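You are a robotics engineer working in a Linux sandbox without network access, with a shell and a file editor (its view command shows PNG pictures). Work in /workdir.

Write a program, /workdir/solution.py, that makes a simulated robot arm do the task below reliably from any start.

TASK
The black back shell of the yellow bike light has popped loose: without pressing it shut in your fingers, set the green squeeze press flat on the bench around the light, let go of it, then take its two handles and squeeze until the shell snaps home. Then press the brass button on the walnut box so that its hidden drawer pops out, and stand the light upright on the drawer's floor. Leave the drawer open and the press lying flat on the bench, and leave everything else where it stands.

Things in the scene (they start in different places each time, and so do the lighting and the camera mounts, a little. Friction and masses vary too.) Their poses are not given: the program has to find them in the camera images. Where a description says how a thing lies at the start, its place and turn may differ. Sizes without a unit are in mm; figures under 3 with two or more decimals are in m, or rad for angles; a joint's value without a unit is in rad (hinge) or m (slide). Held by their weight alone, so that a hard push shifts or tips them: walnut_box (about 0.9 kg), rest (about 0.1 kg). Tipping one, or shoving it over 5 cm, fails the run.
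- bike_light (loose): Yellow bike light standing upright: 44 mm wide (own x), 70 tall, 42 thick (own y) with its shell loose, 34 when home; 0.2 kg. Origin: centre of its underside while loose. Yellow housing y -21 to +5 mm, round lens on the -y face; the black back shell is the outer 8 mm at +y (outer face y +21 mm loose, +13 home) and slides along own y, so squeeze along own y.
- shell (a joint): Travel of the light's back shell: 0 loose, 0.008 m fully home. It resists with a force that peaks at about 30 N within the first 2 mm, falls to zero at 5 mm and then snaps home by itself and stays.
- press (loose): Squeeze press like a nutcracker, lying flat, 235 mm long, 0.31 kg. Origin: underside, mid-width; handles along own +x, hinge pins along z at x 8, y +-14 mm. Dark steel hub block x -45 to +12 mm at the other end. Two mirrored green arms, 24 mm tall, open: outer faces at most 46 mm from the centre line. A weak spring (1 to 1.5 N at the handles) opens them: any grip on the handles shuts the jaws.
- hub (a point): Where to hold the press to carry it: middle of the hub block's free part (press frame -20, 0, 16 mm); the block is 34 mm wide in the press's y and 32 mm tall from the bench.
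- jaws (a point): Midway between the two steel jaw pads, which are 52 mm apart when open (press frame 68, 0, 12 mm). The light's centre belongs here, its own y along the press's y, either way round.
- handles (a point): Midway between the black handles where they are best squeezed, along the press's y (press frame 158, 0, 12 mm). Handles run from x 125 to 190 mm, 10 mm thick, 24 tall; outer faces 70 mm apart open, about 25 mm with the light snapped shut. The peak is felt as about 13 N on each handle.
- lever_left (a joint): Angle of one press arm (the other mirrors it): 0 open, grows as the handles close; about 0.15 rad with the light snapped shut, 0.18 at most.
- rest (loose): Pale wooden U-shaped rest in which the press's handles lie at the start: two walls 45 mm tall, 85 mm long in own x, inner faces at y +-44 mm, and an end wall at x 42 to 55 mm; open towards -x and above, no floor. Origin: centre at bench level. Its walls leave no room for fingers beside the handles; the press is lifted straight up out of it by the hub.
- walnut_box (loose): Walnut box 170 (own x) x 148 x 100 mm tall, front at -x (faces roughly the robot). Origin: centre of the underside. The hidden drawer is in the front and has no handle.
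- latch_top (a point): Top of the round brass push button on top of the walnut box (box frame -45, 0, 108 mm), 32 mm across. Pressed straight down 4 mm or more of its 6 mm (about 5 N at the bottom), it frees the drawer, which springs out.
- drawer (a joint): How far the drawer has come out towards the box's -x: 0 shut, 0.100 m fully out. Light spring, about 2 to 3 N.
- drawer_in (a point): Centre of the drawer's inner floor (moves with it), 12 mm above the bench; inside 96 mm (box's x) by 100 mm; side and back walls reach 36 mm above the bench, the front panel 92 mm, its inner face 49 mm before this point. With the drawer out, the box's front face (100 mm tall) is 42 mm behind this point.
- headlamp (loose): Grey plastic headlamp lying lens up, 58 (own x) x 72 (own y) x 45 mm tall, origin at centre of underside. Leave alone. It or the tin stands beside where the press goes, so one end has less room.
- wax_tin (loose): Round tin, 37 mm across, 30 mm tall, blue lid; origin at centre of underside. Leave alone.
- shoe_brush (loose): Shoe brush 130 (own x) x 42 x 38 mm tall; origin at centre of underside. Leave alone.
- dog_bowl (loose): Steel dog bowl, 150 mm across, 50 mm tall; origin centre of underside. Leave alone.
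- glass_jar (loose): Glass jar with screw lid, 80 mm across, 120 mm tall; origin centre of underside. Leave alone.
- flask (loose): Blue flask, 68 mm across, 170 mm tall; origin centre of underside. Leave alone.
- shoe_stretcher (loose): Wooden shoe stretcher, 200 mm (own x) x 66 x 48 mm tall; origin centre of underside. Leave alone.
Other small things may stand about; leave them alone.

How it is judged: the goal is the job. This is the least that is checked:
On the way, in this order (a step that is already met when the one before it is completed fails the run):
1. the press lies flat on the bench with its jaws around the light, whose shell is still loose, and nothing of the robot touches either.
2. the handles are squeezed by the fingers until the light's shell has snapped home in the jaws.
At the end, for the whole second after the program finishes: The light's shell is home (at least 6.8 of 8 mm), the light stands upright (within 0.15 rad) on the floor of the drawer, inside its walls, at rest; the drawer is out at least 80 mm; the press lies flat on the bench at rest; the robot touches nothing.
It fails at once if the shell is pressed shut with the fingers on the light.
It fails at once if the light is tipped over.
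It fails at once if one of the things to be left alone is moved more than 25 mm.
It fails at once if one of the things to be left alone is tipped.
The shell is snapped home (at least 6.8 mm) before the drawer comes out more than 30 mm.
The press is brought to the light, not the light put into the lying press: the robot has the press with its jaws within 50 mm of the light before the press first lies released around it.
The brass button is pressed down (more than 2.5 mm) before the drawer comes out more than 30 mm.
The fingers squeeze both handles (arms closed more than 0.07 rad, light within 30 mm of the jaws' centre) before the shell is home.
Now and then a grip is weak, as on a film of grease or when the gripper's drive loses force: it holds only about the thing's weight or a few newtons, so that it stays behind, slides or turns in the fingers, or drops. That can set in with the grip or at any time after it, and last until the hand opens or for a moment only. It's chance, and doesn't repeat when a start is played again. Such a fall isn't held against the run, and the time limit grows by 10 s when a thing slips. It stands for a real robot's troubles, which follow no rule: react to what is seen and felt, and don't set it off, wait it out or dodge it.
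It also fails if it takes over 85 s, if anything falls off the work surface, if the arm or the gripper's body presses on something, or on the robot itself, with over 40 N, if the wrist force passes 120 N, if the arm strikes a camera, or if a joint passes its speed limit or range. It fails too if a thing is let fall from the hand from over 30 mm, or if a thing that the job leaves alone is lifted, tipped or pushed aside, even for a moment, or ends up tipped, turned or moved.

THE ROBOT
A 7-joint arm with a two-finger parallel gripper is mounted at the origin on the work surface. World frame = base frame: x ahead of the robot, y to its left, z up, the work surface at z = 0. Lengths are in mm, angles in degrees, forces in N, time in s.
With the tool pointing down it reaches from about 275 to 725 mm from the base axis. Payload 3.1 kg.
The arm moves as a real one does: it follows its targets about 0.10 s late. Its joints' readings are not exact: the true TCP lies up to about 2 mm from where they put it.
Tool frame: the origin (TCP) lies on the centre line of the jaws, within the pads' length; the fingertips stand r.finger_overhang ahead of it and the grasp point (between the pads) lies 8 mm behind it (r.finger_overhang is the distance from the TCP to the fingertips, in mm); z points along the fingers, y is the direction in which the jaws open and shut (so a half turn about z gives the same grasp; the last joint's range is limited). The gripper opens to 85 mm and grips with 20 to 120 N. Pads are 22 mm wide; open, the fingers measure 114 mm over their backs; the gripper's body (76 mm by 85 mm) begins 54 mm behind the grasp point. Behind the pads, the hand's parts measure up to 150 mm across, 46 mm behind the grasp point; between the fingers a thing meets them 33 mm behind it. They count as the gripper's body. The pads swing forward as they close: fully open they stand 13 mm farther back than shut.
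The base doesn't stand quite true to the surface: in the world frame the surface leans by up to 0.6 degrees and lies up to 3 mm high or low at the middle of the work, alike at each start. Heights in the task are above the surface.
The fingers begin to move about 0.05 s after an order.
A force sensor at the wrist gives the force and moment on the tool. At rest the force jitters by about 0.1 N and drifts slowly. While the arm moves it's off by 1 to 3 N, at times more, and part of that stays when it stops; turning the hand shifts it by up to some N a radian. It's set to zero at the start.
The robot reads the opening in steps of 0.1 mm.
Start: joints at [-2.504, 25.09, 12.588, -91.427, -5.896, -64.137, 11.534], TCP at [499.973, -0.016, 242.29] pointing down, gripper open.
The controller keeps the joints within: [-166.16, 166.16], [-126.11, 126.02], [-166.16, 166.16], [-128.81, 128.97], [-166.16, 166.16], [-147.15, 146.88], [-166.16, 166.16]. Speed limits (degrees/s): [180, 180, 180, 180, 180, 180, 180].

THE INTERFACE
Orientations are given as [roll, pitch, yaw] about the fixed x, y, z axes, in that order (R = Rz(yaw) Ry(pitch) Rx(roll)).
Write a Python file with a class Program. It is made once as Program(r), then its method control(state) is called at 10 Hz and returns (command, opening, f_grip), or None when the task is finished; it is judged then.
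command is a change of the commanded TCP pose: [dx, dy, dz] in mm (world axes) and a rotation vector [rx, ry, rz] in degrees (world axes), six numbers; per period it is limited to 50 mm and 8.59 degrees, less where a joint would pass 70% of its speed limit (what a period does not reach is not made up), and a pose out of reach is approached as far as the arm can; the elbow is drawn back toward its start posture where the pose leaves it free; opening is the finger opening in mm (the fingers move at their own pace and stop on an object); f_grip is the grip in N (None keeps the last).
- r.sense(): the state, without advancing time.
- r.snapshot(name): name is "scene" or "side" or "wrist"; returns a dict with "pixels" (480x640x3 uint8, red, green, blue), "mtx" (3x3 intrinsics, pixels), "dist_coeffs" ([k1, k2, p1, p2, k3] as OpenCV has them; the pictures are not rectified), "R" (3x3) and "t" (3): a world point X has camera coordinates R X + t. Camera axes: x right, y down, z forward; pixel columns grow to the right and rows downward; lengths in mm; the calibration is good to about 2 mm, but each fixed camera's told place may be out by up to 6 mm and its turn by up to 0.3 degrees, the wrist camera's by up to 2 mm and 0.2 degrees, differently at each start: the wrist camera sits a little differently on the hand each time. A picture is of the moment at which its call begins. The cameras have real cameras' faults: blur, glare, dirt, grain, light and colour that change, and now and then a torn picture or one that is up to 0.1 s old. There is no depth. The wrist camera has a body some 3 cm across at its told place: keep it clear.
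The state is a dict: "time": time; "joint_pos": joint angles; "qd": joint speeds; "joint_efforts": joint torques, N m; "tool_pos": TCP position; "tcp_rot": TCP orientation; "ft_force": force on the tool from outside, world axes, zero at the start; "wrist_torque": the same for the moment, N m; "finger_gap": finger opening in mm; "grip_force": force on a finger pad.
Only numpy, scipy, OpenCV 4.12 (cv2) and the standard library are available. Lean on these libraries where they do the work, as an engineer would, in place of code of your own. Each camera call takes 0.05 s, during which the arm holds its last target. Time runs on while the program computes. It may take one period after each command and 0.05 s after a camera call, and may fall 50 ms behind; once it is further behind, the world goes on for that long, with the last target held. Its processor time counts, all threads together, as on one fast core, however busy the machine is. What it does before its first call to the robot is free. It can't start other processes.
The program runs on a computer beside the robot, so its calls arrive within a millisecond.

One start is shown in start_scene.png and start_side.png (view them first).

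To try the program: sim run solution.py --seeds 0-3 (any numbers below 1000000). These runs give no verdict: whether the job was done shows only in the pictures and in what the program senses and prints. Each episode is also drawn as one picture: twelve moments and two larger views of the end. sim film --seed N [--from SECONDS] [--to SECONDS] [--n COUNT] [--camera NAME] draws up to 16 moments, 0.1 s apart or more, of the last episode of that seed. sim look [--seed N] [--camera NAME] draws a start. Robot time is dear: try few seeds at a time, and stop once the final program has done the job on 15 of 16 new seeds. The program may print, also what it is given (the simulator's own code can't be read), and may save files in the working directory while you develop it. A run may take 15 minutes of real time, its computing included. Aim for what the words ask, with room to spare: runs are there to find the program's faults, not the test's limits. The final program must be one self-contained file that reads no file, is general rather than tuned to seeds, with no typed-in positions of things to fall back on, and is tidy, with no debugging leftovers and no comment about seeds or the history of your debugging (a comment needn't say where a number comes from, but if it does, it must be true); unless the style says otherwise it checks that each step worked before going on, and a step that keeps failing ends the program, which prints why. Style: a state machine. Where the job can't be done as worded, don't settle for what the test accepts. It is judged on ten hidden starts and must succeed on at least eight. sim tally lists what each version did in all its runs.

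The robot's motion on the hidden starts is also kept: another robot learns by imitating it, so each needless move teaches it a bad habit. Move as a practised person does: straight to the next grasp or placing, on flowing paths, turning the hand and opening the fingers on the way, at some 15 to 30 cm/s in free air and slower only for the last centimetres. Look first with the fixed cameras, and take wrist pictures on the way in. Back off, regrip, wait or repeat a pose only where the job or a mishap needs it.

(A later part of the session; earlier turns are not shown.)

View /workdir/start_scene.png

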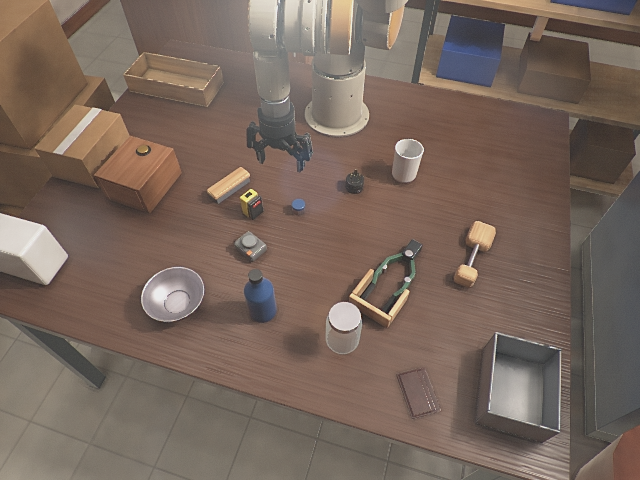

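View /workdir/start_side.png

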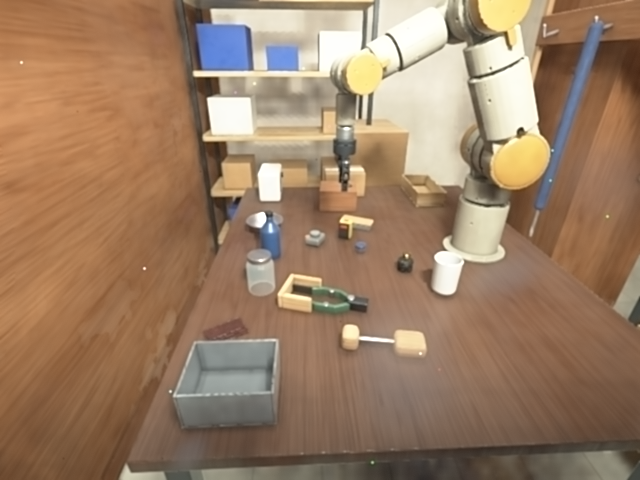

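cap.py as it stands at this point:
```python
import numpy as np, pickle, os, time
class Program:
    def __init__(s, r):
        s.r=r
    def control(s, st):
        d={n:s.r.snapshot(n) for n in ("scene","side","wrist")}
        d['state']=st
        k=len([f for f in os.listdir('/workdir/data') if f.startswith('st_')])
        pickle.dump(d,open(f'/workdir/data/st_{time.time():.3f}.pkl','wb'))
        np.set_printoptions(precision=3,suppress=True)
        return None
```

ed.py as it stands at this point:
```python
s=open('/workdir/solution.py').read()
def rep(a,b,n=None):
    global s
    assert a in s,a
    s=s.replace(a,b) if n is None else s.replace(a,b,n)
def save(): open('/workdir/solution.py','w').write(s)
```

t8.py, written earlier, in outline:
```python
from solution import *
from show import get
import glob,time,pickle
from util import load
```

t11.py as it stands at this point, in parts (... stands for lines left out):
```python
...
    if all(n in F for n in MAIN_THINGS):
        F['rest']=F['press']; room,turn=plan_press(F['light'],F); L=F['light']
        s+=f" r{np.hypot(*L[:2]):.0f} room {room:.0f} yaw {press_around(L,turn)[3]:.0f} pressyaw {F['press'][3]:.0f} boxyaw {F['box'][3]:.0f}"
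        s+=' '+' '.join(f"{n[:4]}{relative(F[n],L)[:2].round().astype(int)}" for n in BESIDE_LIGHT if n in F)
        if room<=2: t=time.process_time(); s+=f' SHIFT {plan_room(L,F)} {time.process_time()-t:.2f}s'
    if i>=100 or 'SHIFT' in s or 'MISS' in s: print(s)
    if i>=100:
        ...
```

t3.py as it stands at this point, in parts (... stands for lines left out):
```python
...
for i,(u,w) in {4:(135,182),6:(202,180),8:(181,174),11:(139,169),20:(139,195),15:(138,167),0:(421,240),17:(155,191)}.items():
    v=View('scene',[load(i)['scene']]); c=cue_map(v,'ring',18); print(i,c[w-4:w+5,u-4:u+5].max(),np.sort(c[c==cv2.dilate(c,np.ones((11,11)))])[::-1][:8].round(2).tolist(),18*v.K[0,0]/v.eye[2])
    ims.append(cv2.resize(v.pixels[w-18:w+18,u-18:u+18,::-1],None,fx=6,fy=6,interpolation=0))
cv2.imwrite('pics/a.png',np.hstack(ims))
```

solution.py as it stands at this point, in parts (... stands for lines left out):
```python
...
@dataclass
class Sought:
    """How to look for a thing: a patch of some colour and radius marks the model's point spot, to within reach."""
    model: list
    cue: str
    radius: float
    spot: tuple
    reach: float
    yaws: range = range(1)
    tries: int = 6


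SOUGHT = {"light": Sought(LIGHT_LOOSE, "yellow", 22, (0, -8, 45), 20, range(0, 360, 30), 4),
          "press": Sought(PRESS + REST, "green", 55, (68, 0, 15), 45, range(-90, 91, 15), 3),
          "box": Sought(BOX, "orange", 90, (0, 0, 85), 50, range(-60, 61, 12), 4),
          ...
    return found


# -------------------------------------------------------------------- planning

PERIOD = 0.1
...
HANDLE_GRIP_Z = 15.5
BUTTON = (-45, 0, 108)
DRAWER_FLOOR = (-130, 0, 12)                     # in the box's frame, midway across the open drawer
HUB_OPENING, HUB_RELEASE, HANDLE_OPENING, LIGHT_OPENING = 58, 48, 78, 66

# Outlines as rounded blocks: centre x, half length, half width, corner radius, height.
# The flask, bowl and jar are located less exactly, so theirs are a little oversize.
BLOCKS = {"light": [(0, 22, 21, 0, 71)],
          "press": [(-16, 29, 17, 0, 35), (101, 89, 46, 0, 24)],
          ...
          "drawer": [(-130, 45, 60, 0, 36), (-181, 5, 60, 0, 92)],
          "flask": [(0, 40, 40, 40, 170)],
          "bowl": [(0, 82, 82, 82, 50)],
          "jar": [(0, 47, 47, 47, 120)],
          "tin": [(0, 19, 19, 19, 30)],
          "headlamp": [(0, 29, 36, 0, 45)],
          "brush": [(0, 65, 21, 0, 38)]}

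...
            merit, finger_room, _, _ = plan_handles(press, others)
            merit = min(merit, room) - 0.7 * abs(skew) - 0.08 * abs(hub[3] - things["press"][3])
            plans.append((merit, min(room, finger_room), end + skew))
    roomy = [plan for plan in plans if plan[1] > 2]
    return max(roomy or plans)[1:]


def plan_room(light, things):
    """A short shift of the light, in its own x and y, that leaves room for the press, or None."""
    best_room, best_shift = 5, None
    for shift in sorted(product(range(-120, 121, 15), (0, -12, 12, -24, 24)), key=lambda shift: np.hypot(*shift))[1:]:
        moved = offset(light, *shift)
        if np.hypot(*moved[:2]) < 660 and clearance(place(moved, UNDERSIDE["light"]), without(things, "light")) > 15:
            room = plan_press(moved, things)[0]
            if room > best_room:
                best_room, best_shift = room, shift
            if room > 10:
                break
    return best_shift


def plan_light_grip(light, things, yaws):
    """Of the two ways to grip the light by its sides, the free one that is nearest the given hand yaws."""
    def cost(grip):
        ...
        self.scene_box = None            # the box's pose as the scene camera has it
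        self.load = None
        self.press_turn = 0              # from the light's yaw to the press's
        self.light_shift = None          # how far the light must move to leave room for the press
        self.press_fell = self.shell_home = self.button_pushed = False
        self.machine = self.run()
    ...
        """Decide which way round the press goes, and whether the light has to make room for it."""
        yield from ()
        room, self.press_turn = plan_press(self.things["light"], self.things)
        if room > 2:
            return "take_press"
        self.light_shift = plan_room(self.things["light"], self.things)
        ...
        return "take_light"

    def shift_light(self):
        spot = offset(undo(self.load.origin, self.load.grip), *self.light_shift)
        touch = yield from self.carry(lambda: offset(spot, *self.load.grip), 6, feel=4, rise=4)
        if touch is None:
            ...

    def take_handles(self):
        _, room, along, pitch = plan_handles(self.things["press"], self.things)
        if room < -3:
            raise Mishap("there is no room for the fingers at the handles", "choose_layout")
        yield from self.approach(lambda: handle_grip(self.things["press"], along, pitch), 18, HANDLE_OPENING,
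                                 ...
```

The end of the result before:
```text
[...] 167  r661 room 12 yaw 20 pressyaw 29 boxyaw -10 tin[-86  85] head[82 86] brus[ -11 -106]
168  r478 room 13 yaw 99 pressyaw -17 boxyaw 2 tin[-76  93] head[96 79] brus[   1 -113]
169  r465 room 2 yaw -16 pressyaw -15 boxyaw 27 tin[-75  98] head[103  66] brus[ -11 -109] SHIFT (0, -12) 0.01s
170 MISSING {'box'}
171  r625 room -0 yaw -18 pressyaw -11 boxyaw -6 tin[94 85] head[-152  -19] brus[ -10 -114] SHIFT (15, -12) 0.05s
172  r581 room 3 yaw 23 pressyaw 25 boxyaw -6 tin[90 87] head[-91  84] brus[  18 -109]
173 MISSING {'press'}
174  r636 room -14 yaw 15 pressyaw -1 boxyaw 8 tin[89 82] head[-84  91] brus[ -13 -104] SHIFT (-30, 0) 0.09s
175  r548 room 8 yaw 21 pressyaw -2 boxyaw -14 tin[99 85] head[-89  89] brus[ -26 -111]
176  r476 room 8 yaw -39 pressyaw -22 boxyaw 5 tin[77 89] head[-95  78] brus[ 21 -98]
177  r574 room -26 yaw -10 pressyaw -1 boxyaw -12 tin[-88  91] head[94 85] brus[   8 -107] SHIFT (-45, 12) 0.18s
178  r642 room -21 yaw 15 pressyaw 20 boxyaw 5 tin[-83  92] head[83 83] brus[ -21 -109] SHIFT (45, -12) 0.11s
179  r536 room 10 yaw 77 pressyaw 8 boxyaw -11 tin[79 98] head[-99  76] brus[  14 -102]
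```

View /workdir/pics/m0.png

View /workdir/pics/m2.png

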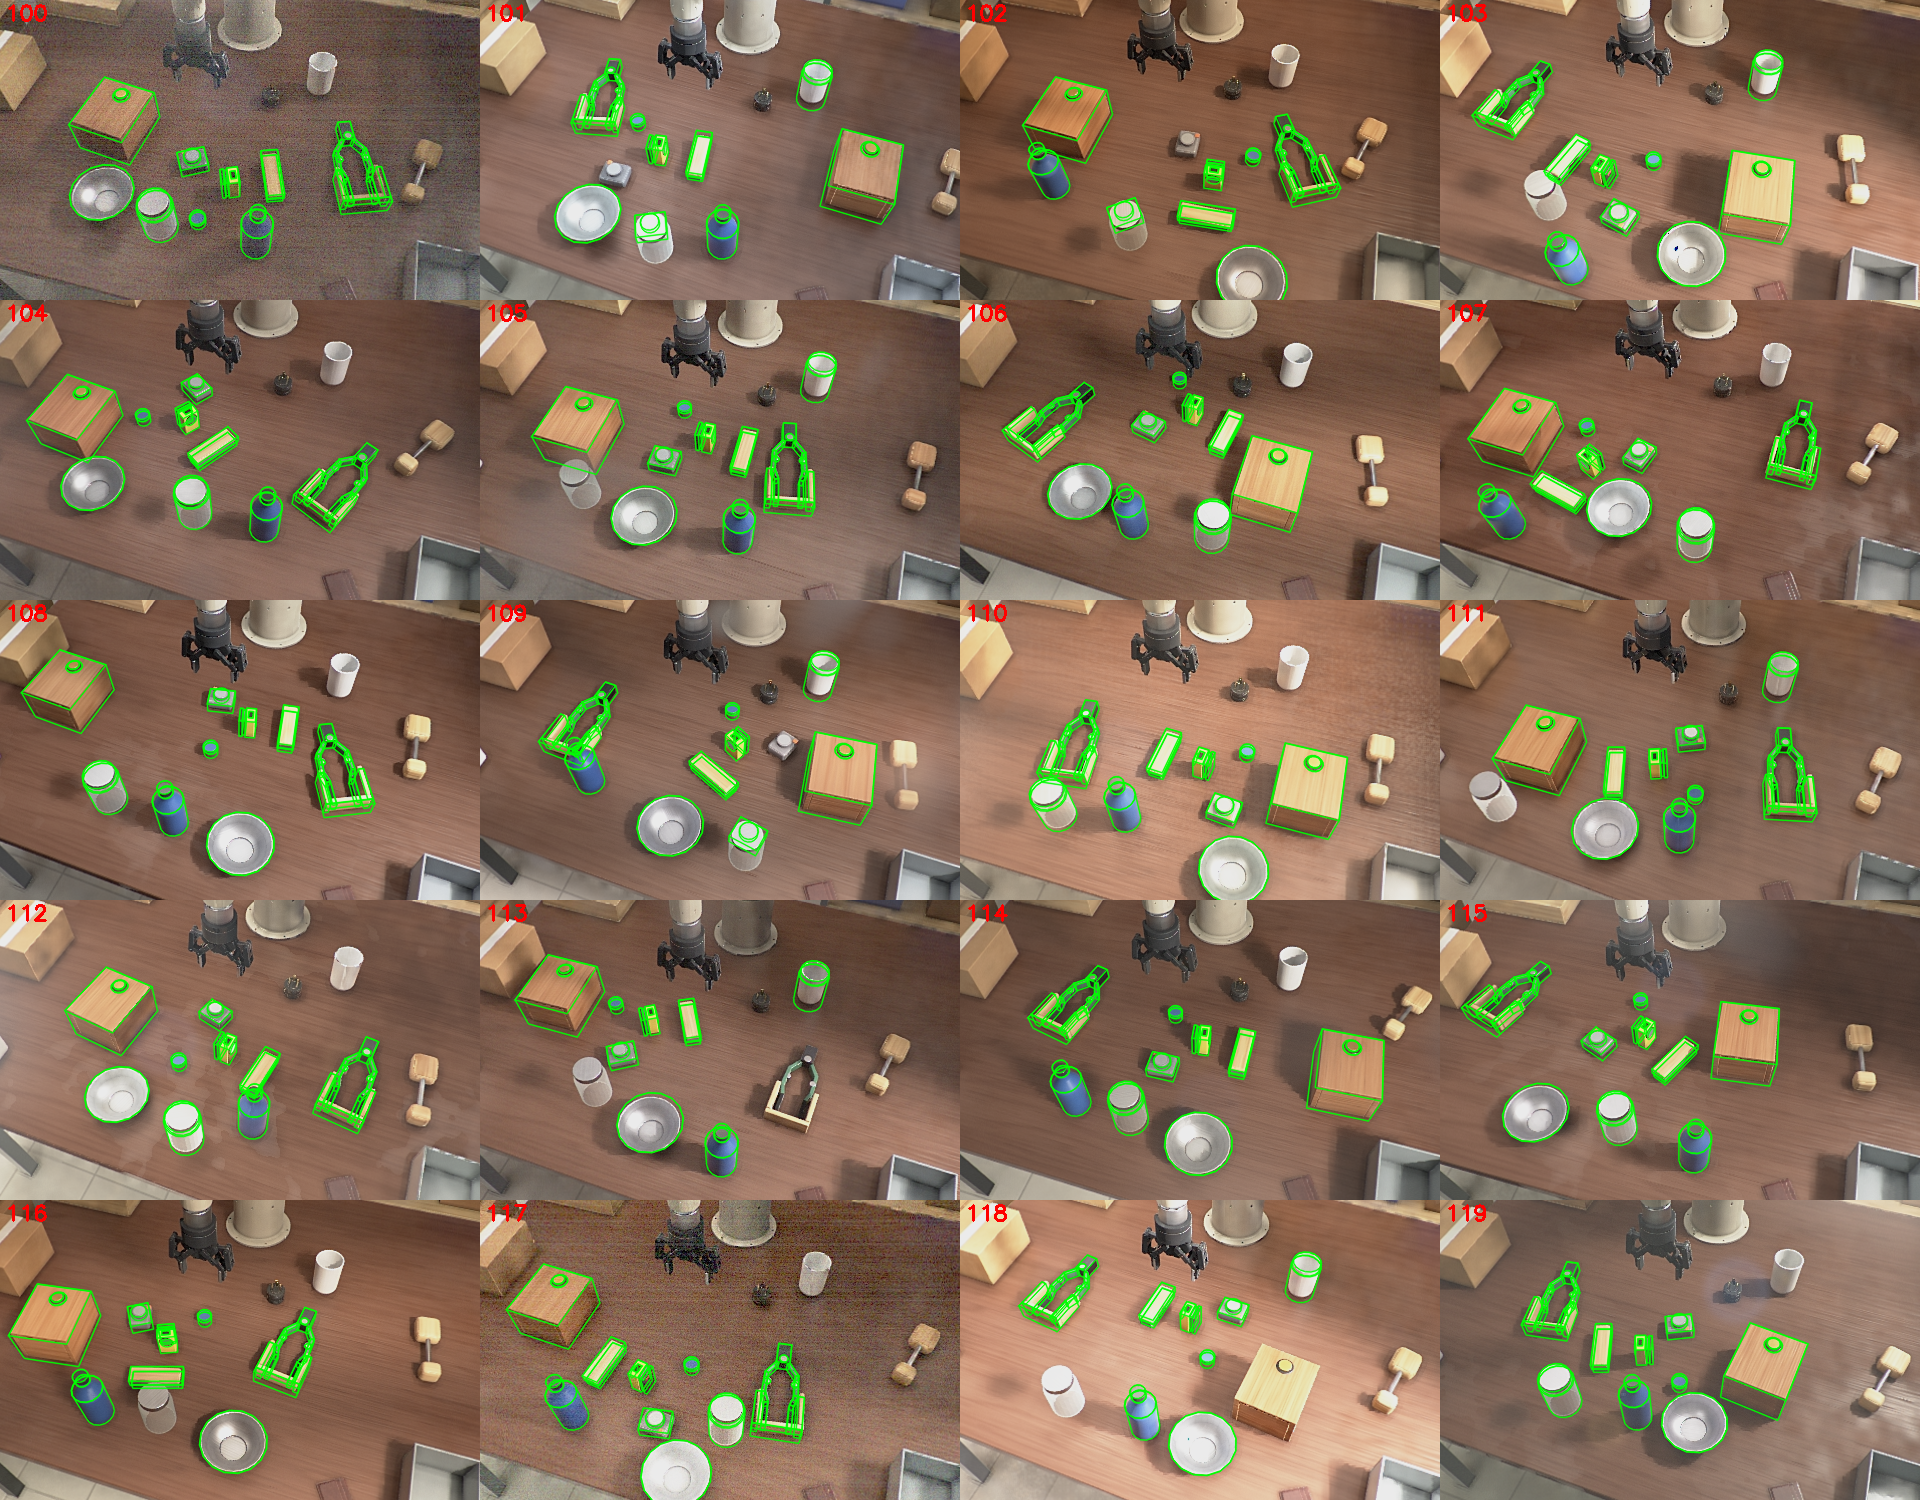

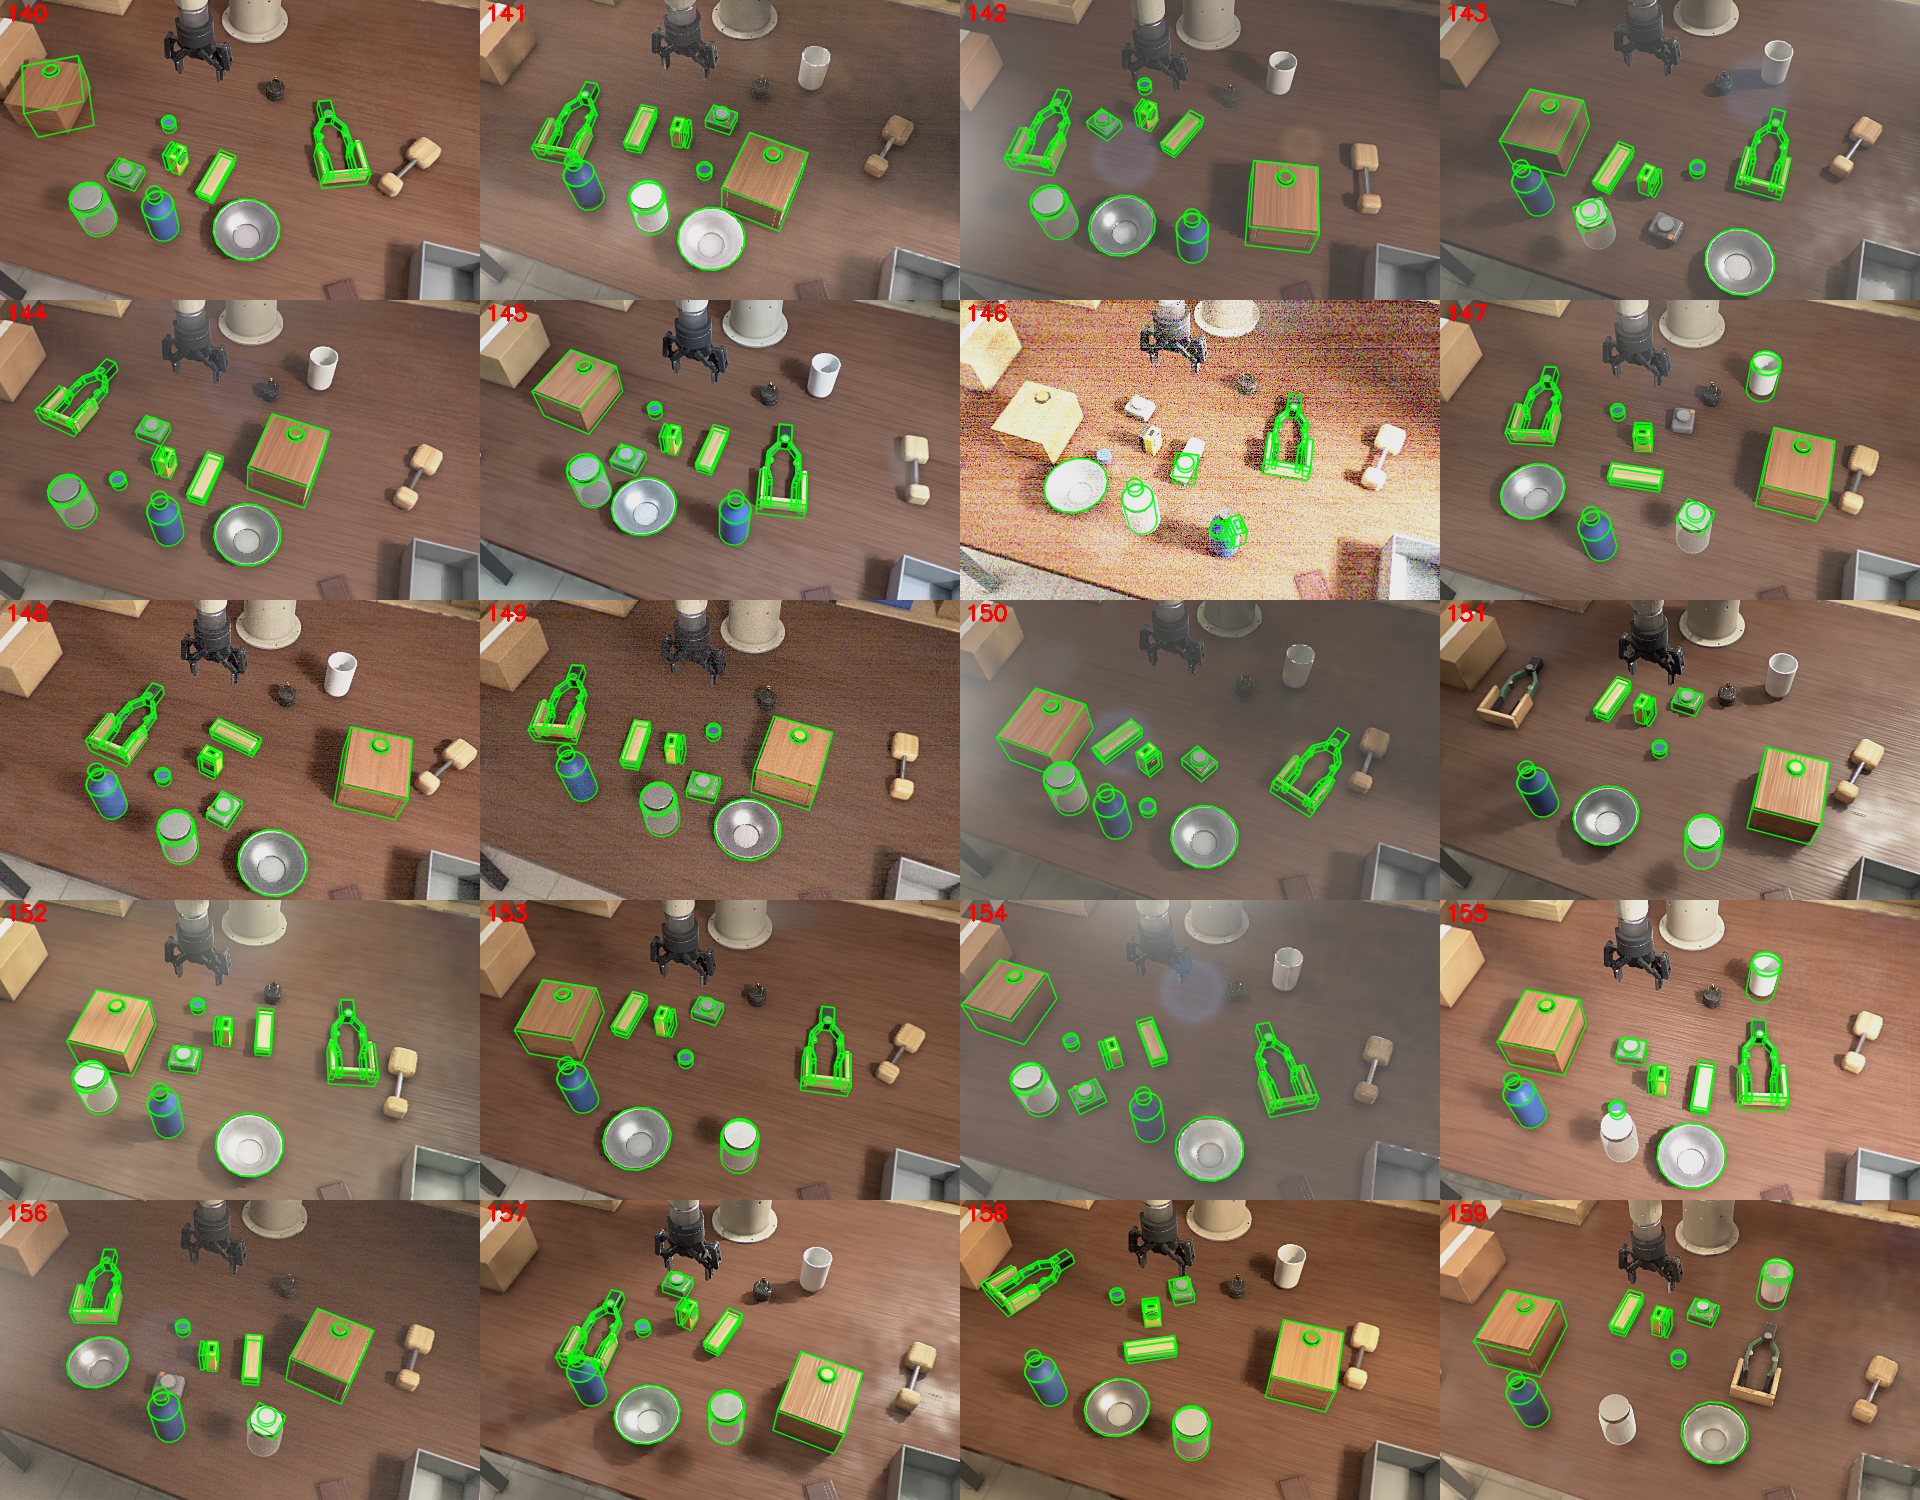

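```bash
cd /workdir; cat > cap.py <<'E'
import numpy as np, pickle, os, time
class Program:
    def __init__(s, r): s.r=r
    def control(s, st):
        d={'scenes':[s.r.snapshot('scene') for _ in range(3)],'side':s.r.snapshot('side'),'wrist':s.r.snapshot('wrist')}
        f=f'/workdir/data/c_{time.time():.4f}.pkl'; pickle.dump(d,open(f,'wb')); print(f)
E
sim run cap.py --seeds 101,102,107,109,113,118,120,123,129,135,140,143,146,147,151,155,156,159,165,170,171,173 | awk '/^seed/{s=$2} /data\/c_/{sub(":","",s); system("mv " $1 " data/c" s ".pkl")}'; ls data/c*.pkl | wc -l
python3 - <<'E'
from ed import *
import ed
rep('''    model: list
    cue: str''','''    model: list
    cues: tuple''')
rep('''    tries: int = 6
''','''    tries: int = 6
    least_score: float = 0.35
''')
s=ed.s; a=s.index('SOUGHT = {');b=s.index('# -------------------------------------------------------------------- planning')
ed.s=s[:a]+'''# In the order of search. A cup may stand about, and looks much like the jar.
SOUGHT = {"light": Sought(LIGHT_LOOSE, ("yellow", "pale"), 22, (0, -8, 45), 20, range(0, 360, 30), 4),
          "press": Sought(PRESS + REST, ("green",), 55, (68, 0, 15), 45, range(-90, 91, 15), 4),
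          "box": Sought(BOX, ("orange", "pale"), 90, (0, 0, 85), 50, range(-60, 61, 12), 3),
          "flask": Sought(FLASK, ("blue",), 50, (0, 0, 70), 30),
          "bowl": Sought(BOWL, ("grey",), 75, (0, 0, 45), 40),
          "tin": Sought(TIN, ("blue",), 18, (0, 0, 28), 10),
          "brush": Sought(BRUSH, ("pale",), 35, (0, 0, 35), 30, range(0, 180, 20), 3),
          "jar": Sought(JAR, ("grey", "pale"), 55, (0, 0, 80), 40),
          "cup": Sought(JAR, ("grey", "pale"), 55, (0, 0, 80), 40, least_score=0.58),
          "headlamp": Sought(HEADLAMP, ("grey",), 35, (0, 0, 30), 15, range(0, 180, 30), 4)}
MAIN_THINGS = ("light", "press", "box")
BESIDE_LIGHT = ("tin", "headlamp", "brush")


def patches(view, cue, radius):
    """The pixels at the centres of patches that stand out by a colour, the strongest first."""
    sigma = 0.28 * radius * view.pixels_per_mm(0)
    colour = cv2.pyrDown(CUES[cue](*cv2.split(view.rgb)))
    response = cv2.pyrUp(cv2.GaussianBlur(colour, (0, 0), sigma) - cv2.GaussianBlur(colour, (0, 0), 2 * sigma))
    spacing = 2 * int(1.4 * sigma) + 5
    rows, columns = np.nonzero((response == cv2.dilate(response, np.ones((spacing, spacing)))) & (response > 0))
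    return np.column_stack([columns, rows])[np.argsort(-response[rows, columns])]


def search(view, sought, allowed):
    """Try the model at each yaw on the strongest patches in allowed places. Returns the score and the pose."""
    def about(point, yaws):
        return [offset(np.array([*point, yaw, 0]), *np.negative(sought.spot)) for yaw in yaws]

    poses = []
    for cue in sought.cues:
        points = (view.lift(pixel, sought.spot[2]) for pixel in patches(view, cue, sought.radius))
        for point in islice(filter(allowed, points), sought.tries):
            poses += about(point, sought.yaws)
    if not poses:
        return 0.0, None
    score, pose = best_match(sought.model, poses, view, sought.reach)
    if len(sought.yaws) > 1:
        yaws = pose[3] + sought.yaws.step * np.linspace(-0.5, 0.5, 7)
        score, pose = best_match(sought.model, about(place(pose, sought.spot), yaws), view, 12)
    return score, pose


def survey(view, wanted):
    """The poses of those wanted things that can be seen in a picture from the scene camera."""
    found, taken = {}, np.zeros(view.size[::-1], np.uint8)

    def allowed(point):
        column, row = np.clip(view.project(point), 0, view.size - 1).astype(int)
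        in_work_area = point[0] > 200 and np.hypot(*point[:2]) < 950 and abs(point[1]) < 620
        astray = name in BESIDE_LIGHT and "light" in found and np.hypot(*(point[:2] - found["light"][:2])) > 190
        return in_work_area and not astray and (name in MAIN_THINGS or not taken[row, column])

    for name, sought in wanted.items():
        score, pose = search(view, sought, allowed)
        if score < sought.least_score:
            continue
        if name in MAIN_THINGS:
            fitted, agreeing = fit_edges(sought.model, pose, view, reaches=(9, 5))
            pose = fitted if agreeing > 0.6 else pose
        found[name] = pose
        taken |= paint(faces(sought.model, pose, view), view.size)[0]
    return found


'''+s[b:]
rep('''          "jar": [(0, 47, 47, 47, 120)],
''','''          "jar": [(0, 47, 47, 47, 120)],
          "cup": [(0, 47, 47, 47, 120)],
''')
rep('The flask, bowl and jar are located','The flask, bowl, jar and cup are located')
rep('"headlamp": [(0, 29, 36, 0, 45)]','"headlamp": [(0, 29, 36, 5, 45)]')
rep('plan[1] > 2]','plan[1] > LEAST_ROOM]')
rep('        if room > 2:','        if room > LEAST_ROOM:')
rep('HUB_OPENING, HUB_RELEASE,','LEAST_ROOM = 0                                   # between the hand\'s generous outline and a neighbour\nHUB_OPENING, HUB_RELEASE,',1)
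rep('        if room < -3:','        if room < LEAST_ROOM - 5:')
s=ed.s; a=s.index('def plan_room');b=s.index('def plan_light_grip')
ed.s=s[:a]+'''def plan_room(light, things):
    """The least change of the light's pose that leaves ample room for the press, or None."""
    others = without(things, "light")
    outward = (np.degrees(np.arctan2(light[1], light[0])) - light[3] + 90) % 180 - 90
    steps = range(-195, 196, 15)
    changes = np.array([(x, y, 0, turn, 0) for x in steps for y in steps for turn in (0, outward)])
    changes = changes[np.argsort(np.hypot(*changes[:, :2].T) + 1.5 * np.abs(changes[:, 3]))]
    radius = np.hypot(*(light + changes)[:, :2].T)
    changes = changes[(radius > 430) & (radius < 660)]
    outline = UNDERSIDE["press"] - (JAWS_X, 0, 0)
    fits = np.maximum(*(clearance(swept(light + changes + end * YAW, outline), others) for end in (0, 180))) > 10
    return next((change for change in changes[fits][:60] if plan_press(light + change, things)[0] > 10), None)


'''+s[b:]
rep('spot = offset(undo(self.load.origin, self.load.grip), *self.light_shift)','spot = undo(self.load.origin, self.load.grip) + self.light_shift')
rep('# how far the light must move','# how the light must move')
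save()
E
cat > t12.py <<'E'
from t8 import *
import solution as S, re
_s=S.search; sc=[]
def search(v,so,al):
    r=_s(v,so,al); sc.append(round(r[0],2)); return r
S.search=search
ims=[]
def draw(im,model,pose,v,k,o):
    for part,idx,uv,c in faces(model,pose,v): cv2.polylines(im,[(((uv-o+.5)*k-.5)*16).astype(np.int32)],True,(0,255,0),1,16,4)
items=[(i,[load(i)['scene']]) for i in range(24)]+[(int(re.findall(r'\d+',f)[0]),pickle.load(open(f,'rb'))['scenes']) for f in sorted(glob.glob('data/c1*.pkl'))]
print(list(SOUGHT))
for i,shots in items:
    t=time.process_time(); sc.clear(); v=View('scene',shots); F=survey(v,SOUGHT); s=f'{i} {time.process_time()-t:.2f}s {sc}'
    if all(n in F for n in MAIN_THINGS):
        F['rest']=F['press']; room,turn=plan_press(F['light'],F); L=F['light']
        s+=f" r{np.hypot(*L[:2]):.0f} room {room:.0f} yaw {press_around(L,turn)[3]:.0f} box {F['box'][3]:.0f}"
        s+=' '+' '.join(f"{n[:4]}{relative(F[n],L)[:2].round().astype(int)}" for n in BESIDE_LIGHT[:2] if n in F)
        if room<=LEAST_ROOM: t=time.process_time(); s+=f' SHIFT {plan_room(L,F)} {time.process_time()-t:.2f}s'
    print(s)
    if i>=100:
        im=v.pixels[90:390,80:560,::-1].copy()
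        for n in SOUGHT:
            if n in F: draw(im,SOUGHT[n].model,F[n],v,1,(80,90))
        cv2.putText(im,str(i),(5,20),0,.7,(0,0,255),2); ims.append(im)
ims+=[ims[0]*0]*(-len(ims)%4)
cv2.imwrite(f'pics/a.png',np.vstack([np.hstack(ims[i:i+4]) for i in range(0,len(ims),4)]))
E
OMP_NUM_THREADS=1 python3 t12.py
```

View /workdir/pics/a.png

```text
22
['light', 'press', 'box', 'flask', 'bowl', 'tin', 'brush', 'jar', 'cup', 'headlamp']
0 0.56s [0.75, 0.79, 0.79, 0.84, 0.76, 0.91, 0.9, 0.83, 0.68, 0.74] r578 room 13 yaw -15 box 7 tin[89 84] head[-86  90]
1 0.53s [0.65, 0.71, 0.73, 0.8, 0.87, 0.78, 0.79, 0.83, 0.38, 0.72] r635 room 3 yaw -3 box -5 tin[-91  92] head[97 83]
2 0.53s [0.71, 0.67, 0.77, 0.78, 0.8, 0.89, 0.69, 0.83, 0.71, 0.73] r664 room 13 yaw 51 box -7 tin[85 93] head[-93  88]
3 0.51s [0.65, 0.76, 0.69, 0.78, 0.76, 0.91, 0.7, 0.83, 0.75, 0.75] r560 room 10 yaw -32 box 1 tin[-85  86] head[91 92]
4 0.46s [0.77, 0.55, 0.72, 0.84, 0.77, 0.9, 0.8, 0.79, 0.72, 0.77] r516 room 7 yaw 15 box -7 tin[97 87] head[-87  88]
5 0.47s [0.75, 0.75, 0.78, 0.79, 0.77, 0.88, 0.83, 0.53, 0.52, 0.7] r524 room 13 yaw 4 box -3 tin[-88  94] head[88 86]
6 0.51s [0.69, 0.6, 0.77, 0.81, 0.8, 0.84, 0.85, 0.81, 0.7, 0.69] r439 room 9 yaw 5 box 3 tin[93 90] head[-88  89]
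7 0.52s [0.72, 0.78, 0.82, 0.85, 0.84, 0.88, 0.66, 0.82, 0.79, 0.75] r518 room 13 yaw 139 box -5 tin[-96  87] head[92 91]
8 0.50s [0.71, 0.71, 0.52, 0.75, 0.95, 0.87, 0.58, 0.87, 0.81, 0.82] r471 room 10 yaw 27 box 5 tin[-97  86] head[88 93]
9 0.51s [0.68, 0.79, 0.77, 0.83, 0.83, 0.87, 0.73, 0.83, 0.72, 0.75] r481 room 10 yaw -22 box 5 tin[96 81] head[-82  92]
10 0.52s [0.75, 0.75, 0.85, 0.8, 0.84, 0.89, 0.7, 0.83, 0.76, 0.75] r499 room 11 yaw -102 box -6 tin[90 89] head[-93  86]
11 0.49s [0.76, 0.73, 0.69, 0.78, 0.79, 0.87, 0.89, 0.83, 0.47, 0.68] r491 room 13 yaw 15 box -8 tin[93 90] head[-90  92]
12 0.53s [0.75, 0.8, 0.86, 0.8, 0.82, 0.88, 0.86, 0.87, 0.69, 0.67] r689 room -24 yaw 9 box 5 tin[92 84] head[-85  93] SHIFT [-45. -15.   0.   0.   0.] 0.03s
13 0.50s [0.7, 0.77, 0.84, 0.85, 0.84, 0.92, 0.84, 0.82, 0.73, 0.73] r429 room 10 yaw -81 box 6 tin[-91  91] head[95 86]
14 0.50s [0.74, 0.79, 0.78, 0.83, 0.77, 0.81, 0.85, 0.82, 0.72, 0.72] r661 room -29 yaw 0 box 6 tin[-79  95] head[95 86] SHIFT [-45.  15.   0.   0.   0.] 0.04s
15 0.51s [0.75, 0.69, 0.76, 0.85, 0.77, 0.93, 0.77, 0.86, 0.73, 0.79] r557 room 4 yaw -26 box -8 tin[88 89] head[-85  85]
16 0.51s [0.77, 0.81, 0.87, 0.77, 0.68, 0.92, 0.81, 0.68, 0.67, 0.52] r645 room 3 yaw 27 box -4 tin[91 90] head[-94  84]
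17 0.49s [0.66, 0.71, 0.54, 0.78, 0.79, 0.92, 0.61, 0.79, 0.78, 0.75] r473 room 3 yaw 3 box -2 tin[-86  92] head[95 83]
18 0.50s [0.79, 0.8, 0.86, 0.8, 0.74, 0.89, 0.7, 0.76, 0.67, 0.68] r650 room 4 yaw 2 box -7 tin[93 89] head[-88  88]
19 0.51s [0.7, 0.71, 0.75, 0.77, 0.81, 0.88, 0.81, 0.81, 0.74, 0.7] r621 room 6 yaw -4 box -8 tin[93 89] head[-89  91]
20 0.48s [0.59, 0.73, 0.82, 0.78, 0.59, 0.88, 0.81, 0.83, 0.6, 0.62] r494 room 8 yaw -21 box -8 tin[-89  87] head[89 89]
21 0.49s [0.73, 0.78, 0.79, 0.82, 0.85, 0.87, 0.87, 0.85, 0.71, 0.73] r476 room 11 yaw -14 box 0 tin[-81  95] head[91 83]
22 0.51s [0.68, 0.53, 0.7, 0.7, 0.82, 0.88, 0.79, 0.74, 0.42, 0.67] r591 room 5 yaw 25 box 2 tin[87 89] head[-93  86]
23 0.50s [0.7, 0.7, 0.72, 0.79, 0.8, 0.87, 0.85, 0.81, 0.43, 0.7] r474 room 10 yaw -3 box -7 tin[96 83] head[-83  92]
101 0.52s [0.71, 0.72, 0.83, 0.78, 0.9, 0.89, 0.75, 0.85, 0.81, 0.67] r582 room 7 yaw 13 box 2 tin[94 89] head[-85  89]
102 0.49s [0.65, 0.69, 0.74, 0.81, 0.68, 0.87, 0.82, 0.81, 0.41, 0.68] r624 room 13 yaw 91 box -3 tin[86 90] head[-91  90]
107 0.54s [0.72, 0.76, 0.77, 0.85, 0.92, 0.88, 0.77, 0.84, 0.78, 0.79] r672 room -20 yaw -104 box -2 tin[-97  83] head[81 98] SHIFT [-45.    0.    0.  -80.7   0. ] 0.04s
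109 0.51s [0.67, 0.58, 0.79, 0.75, 0.82, 0.88, 0.79, 0.83, 0.7, 0.66] r521 room 10 yaw 58 box 5 tin[-98  81] head[87 93]
113 0.54s [0.82, 0.65, 0.72, 0.73, 0.79, 0.89, 0.86, 0.76, 0.7, 0.74] r497 room 8 yaw 38 box 2 tin[92 88] head[-94  89]
118 0.58s [0.57, 0.61, 0.39, 0.76, 0.87, 0.84, 0.46, 0.78, 0.76, 0.81] r448 room 13 yaw -1 box 46 tin[97 86] head[-79  95]
120 0.55s [0.57, 0.71, 0.68, 0.67, 0.77, 0.85, 0.75, 0.85, 0.73, 0.73] r701 room -22 yaw -16 box -1 tin[95 86] head[-82  95] SHIFT [-90.   15.    0.   23.2   0. ] 0.11s
123 0.58s [0.79, 0.79, 0.9, 0.7, 0.66, 0.82, 0.85, 0.79, 0.63, 0.63] r640 room -47 yaw 15 box -6 tin[90 87] head[-87  94] SHIFT [-60. -15.   0.   0.   0.] 0.04s
129 0.56s [0.7, 0.62, 0.85, 0.75, 0.92, 0.53, 0.81, 0.75, 0.32, 0.75] r601 room 7 yaw -16 box -3 tin[-78  97] head[104  78]
135 0.52s [0.78, 0.75, 0.78, 0.77, 0.69, 0.9, 0.87, 0.69, 0.65, 0.63] r686 room -47 yaw 41 box 9 tin[90 90] head[-90  88] SHIFT None 0.15s
140 0.53s [0.74, 0.71, 0.59, 0.85, 0.77, 0.91, 0.83, 0.86, 0.38, 0.76] r610 room 9 yaw -6 box 30 tin[101  80] head[-83  98]
143 0.58s [0.65, 0.64, 0.65, 0.76, 0.71, 0.88, 0.87, 0.8, 0.63, 0.62] r676 room 1 yaw -9 box 2 tin[-89  89] head[90 87]
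146 0.56s [0.39, 0.51, 0.3, 0.67, 0.83, 0.36, 0.25, 0.7, 0.46, 0.52]
147 0.56s [0.72, 0.82, 0.85, 0.84, 0.82, 0.93, 0.86, 0.82, 0.72, 0.67] r503 room 9 yaw -82 box 1 tin[-80  98] head[103  73]
151 0.56s [0.6, 0.73, 0.67, 0.79, 0.67, 0.84, 0.85, 0.76, 0.46, 0.61] r442 room 13 yaw -4 box 3 tin[93 84] head[-90  88]
155 0.57s [0.75, 0.64, 0.77, 0.87, 0.85, 0.59, 0.57, 0.76, 0.73, 0.77] r620 room 11 yaw 6 box 2 tin[-83  91] head[93 83]
156 0.53s [0.77, 0.83, 0.8, 0.74, 0.74, 0.88, 0.9, 0.81, 0.39, 0.35] r605 room 16 yaw 16 box -7 tin[94 85]
159 0.48s [0.77, 0.77, 0.79, 0.85, 0.86, 0.9, 0.86, 0.76, 0.48, 0.72] r429 room 13 yaw -3 box 3 tin[91 88] head[-92  89]
165 0.55s [0.72, 0.69, 0.78, 0.64, 0.85, 0.89, 0.7, 0.74, 0.74, 0.0] r589 room 15 yaw -9 box 8 tin[96 83]
170 0.58s [0.59, 0.61, 0.42, 0.81, 0.81, 0.86, 0.43, 0.72, 0.71, 0.75] r483 room 10 yaw -4 box -58 tin[87 85] head[-87  91]
171 0.57s [0.59, 0.61, 0.55, 0.74, 0.91, 0.88, 0.58, 0.84, 0.38, 0.73] r610 room 9 yaw -12 box -4 tin[97 89] head[-86  90]
173 0.51s [0.66, 0.75, 0.85, 0.8, 0.81, 0.8, 0.81, 0.87, 0.71, 0.78] r567 room 9 yaw -18 box 7 tin[92 84] head[-87  90]
```

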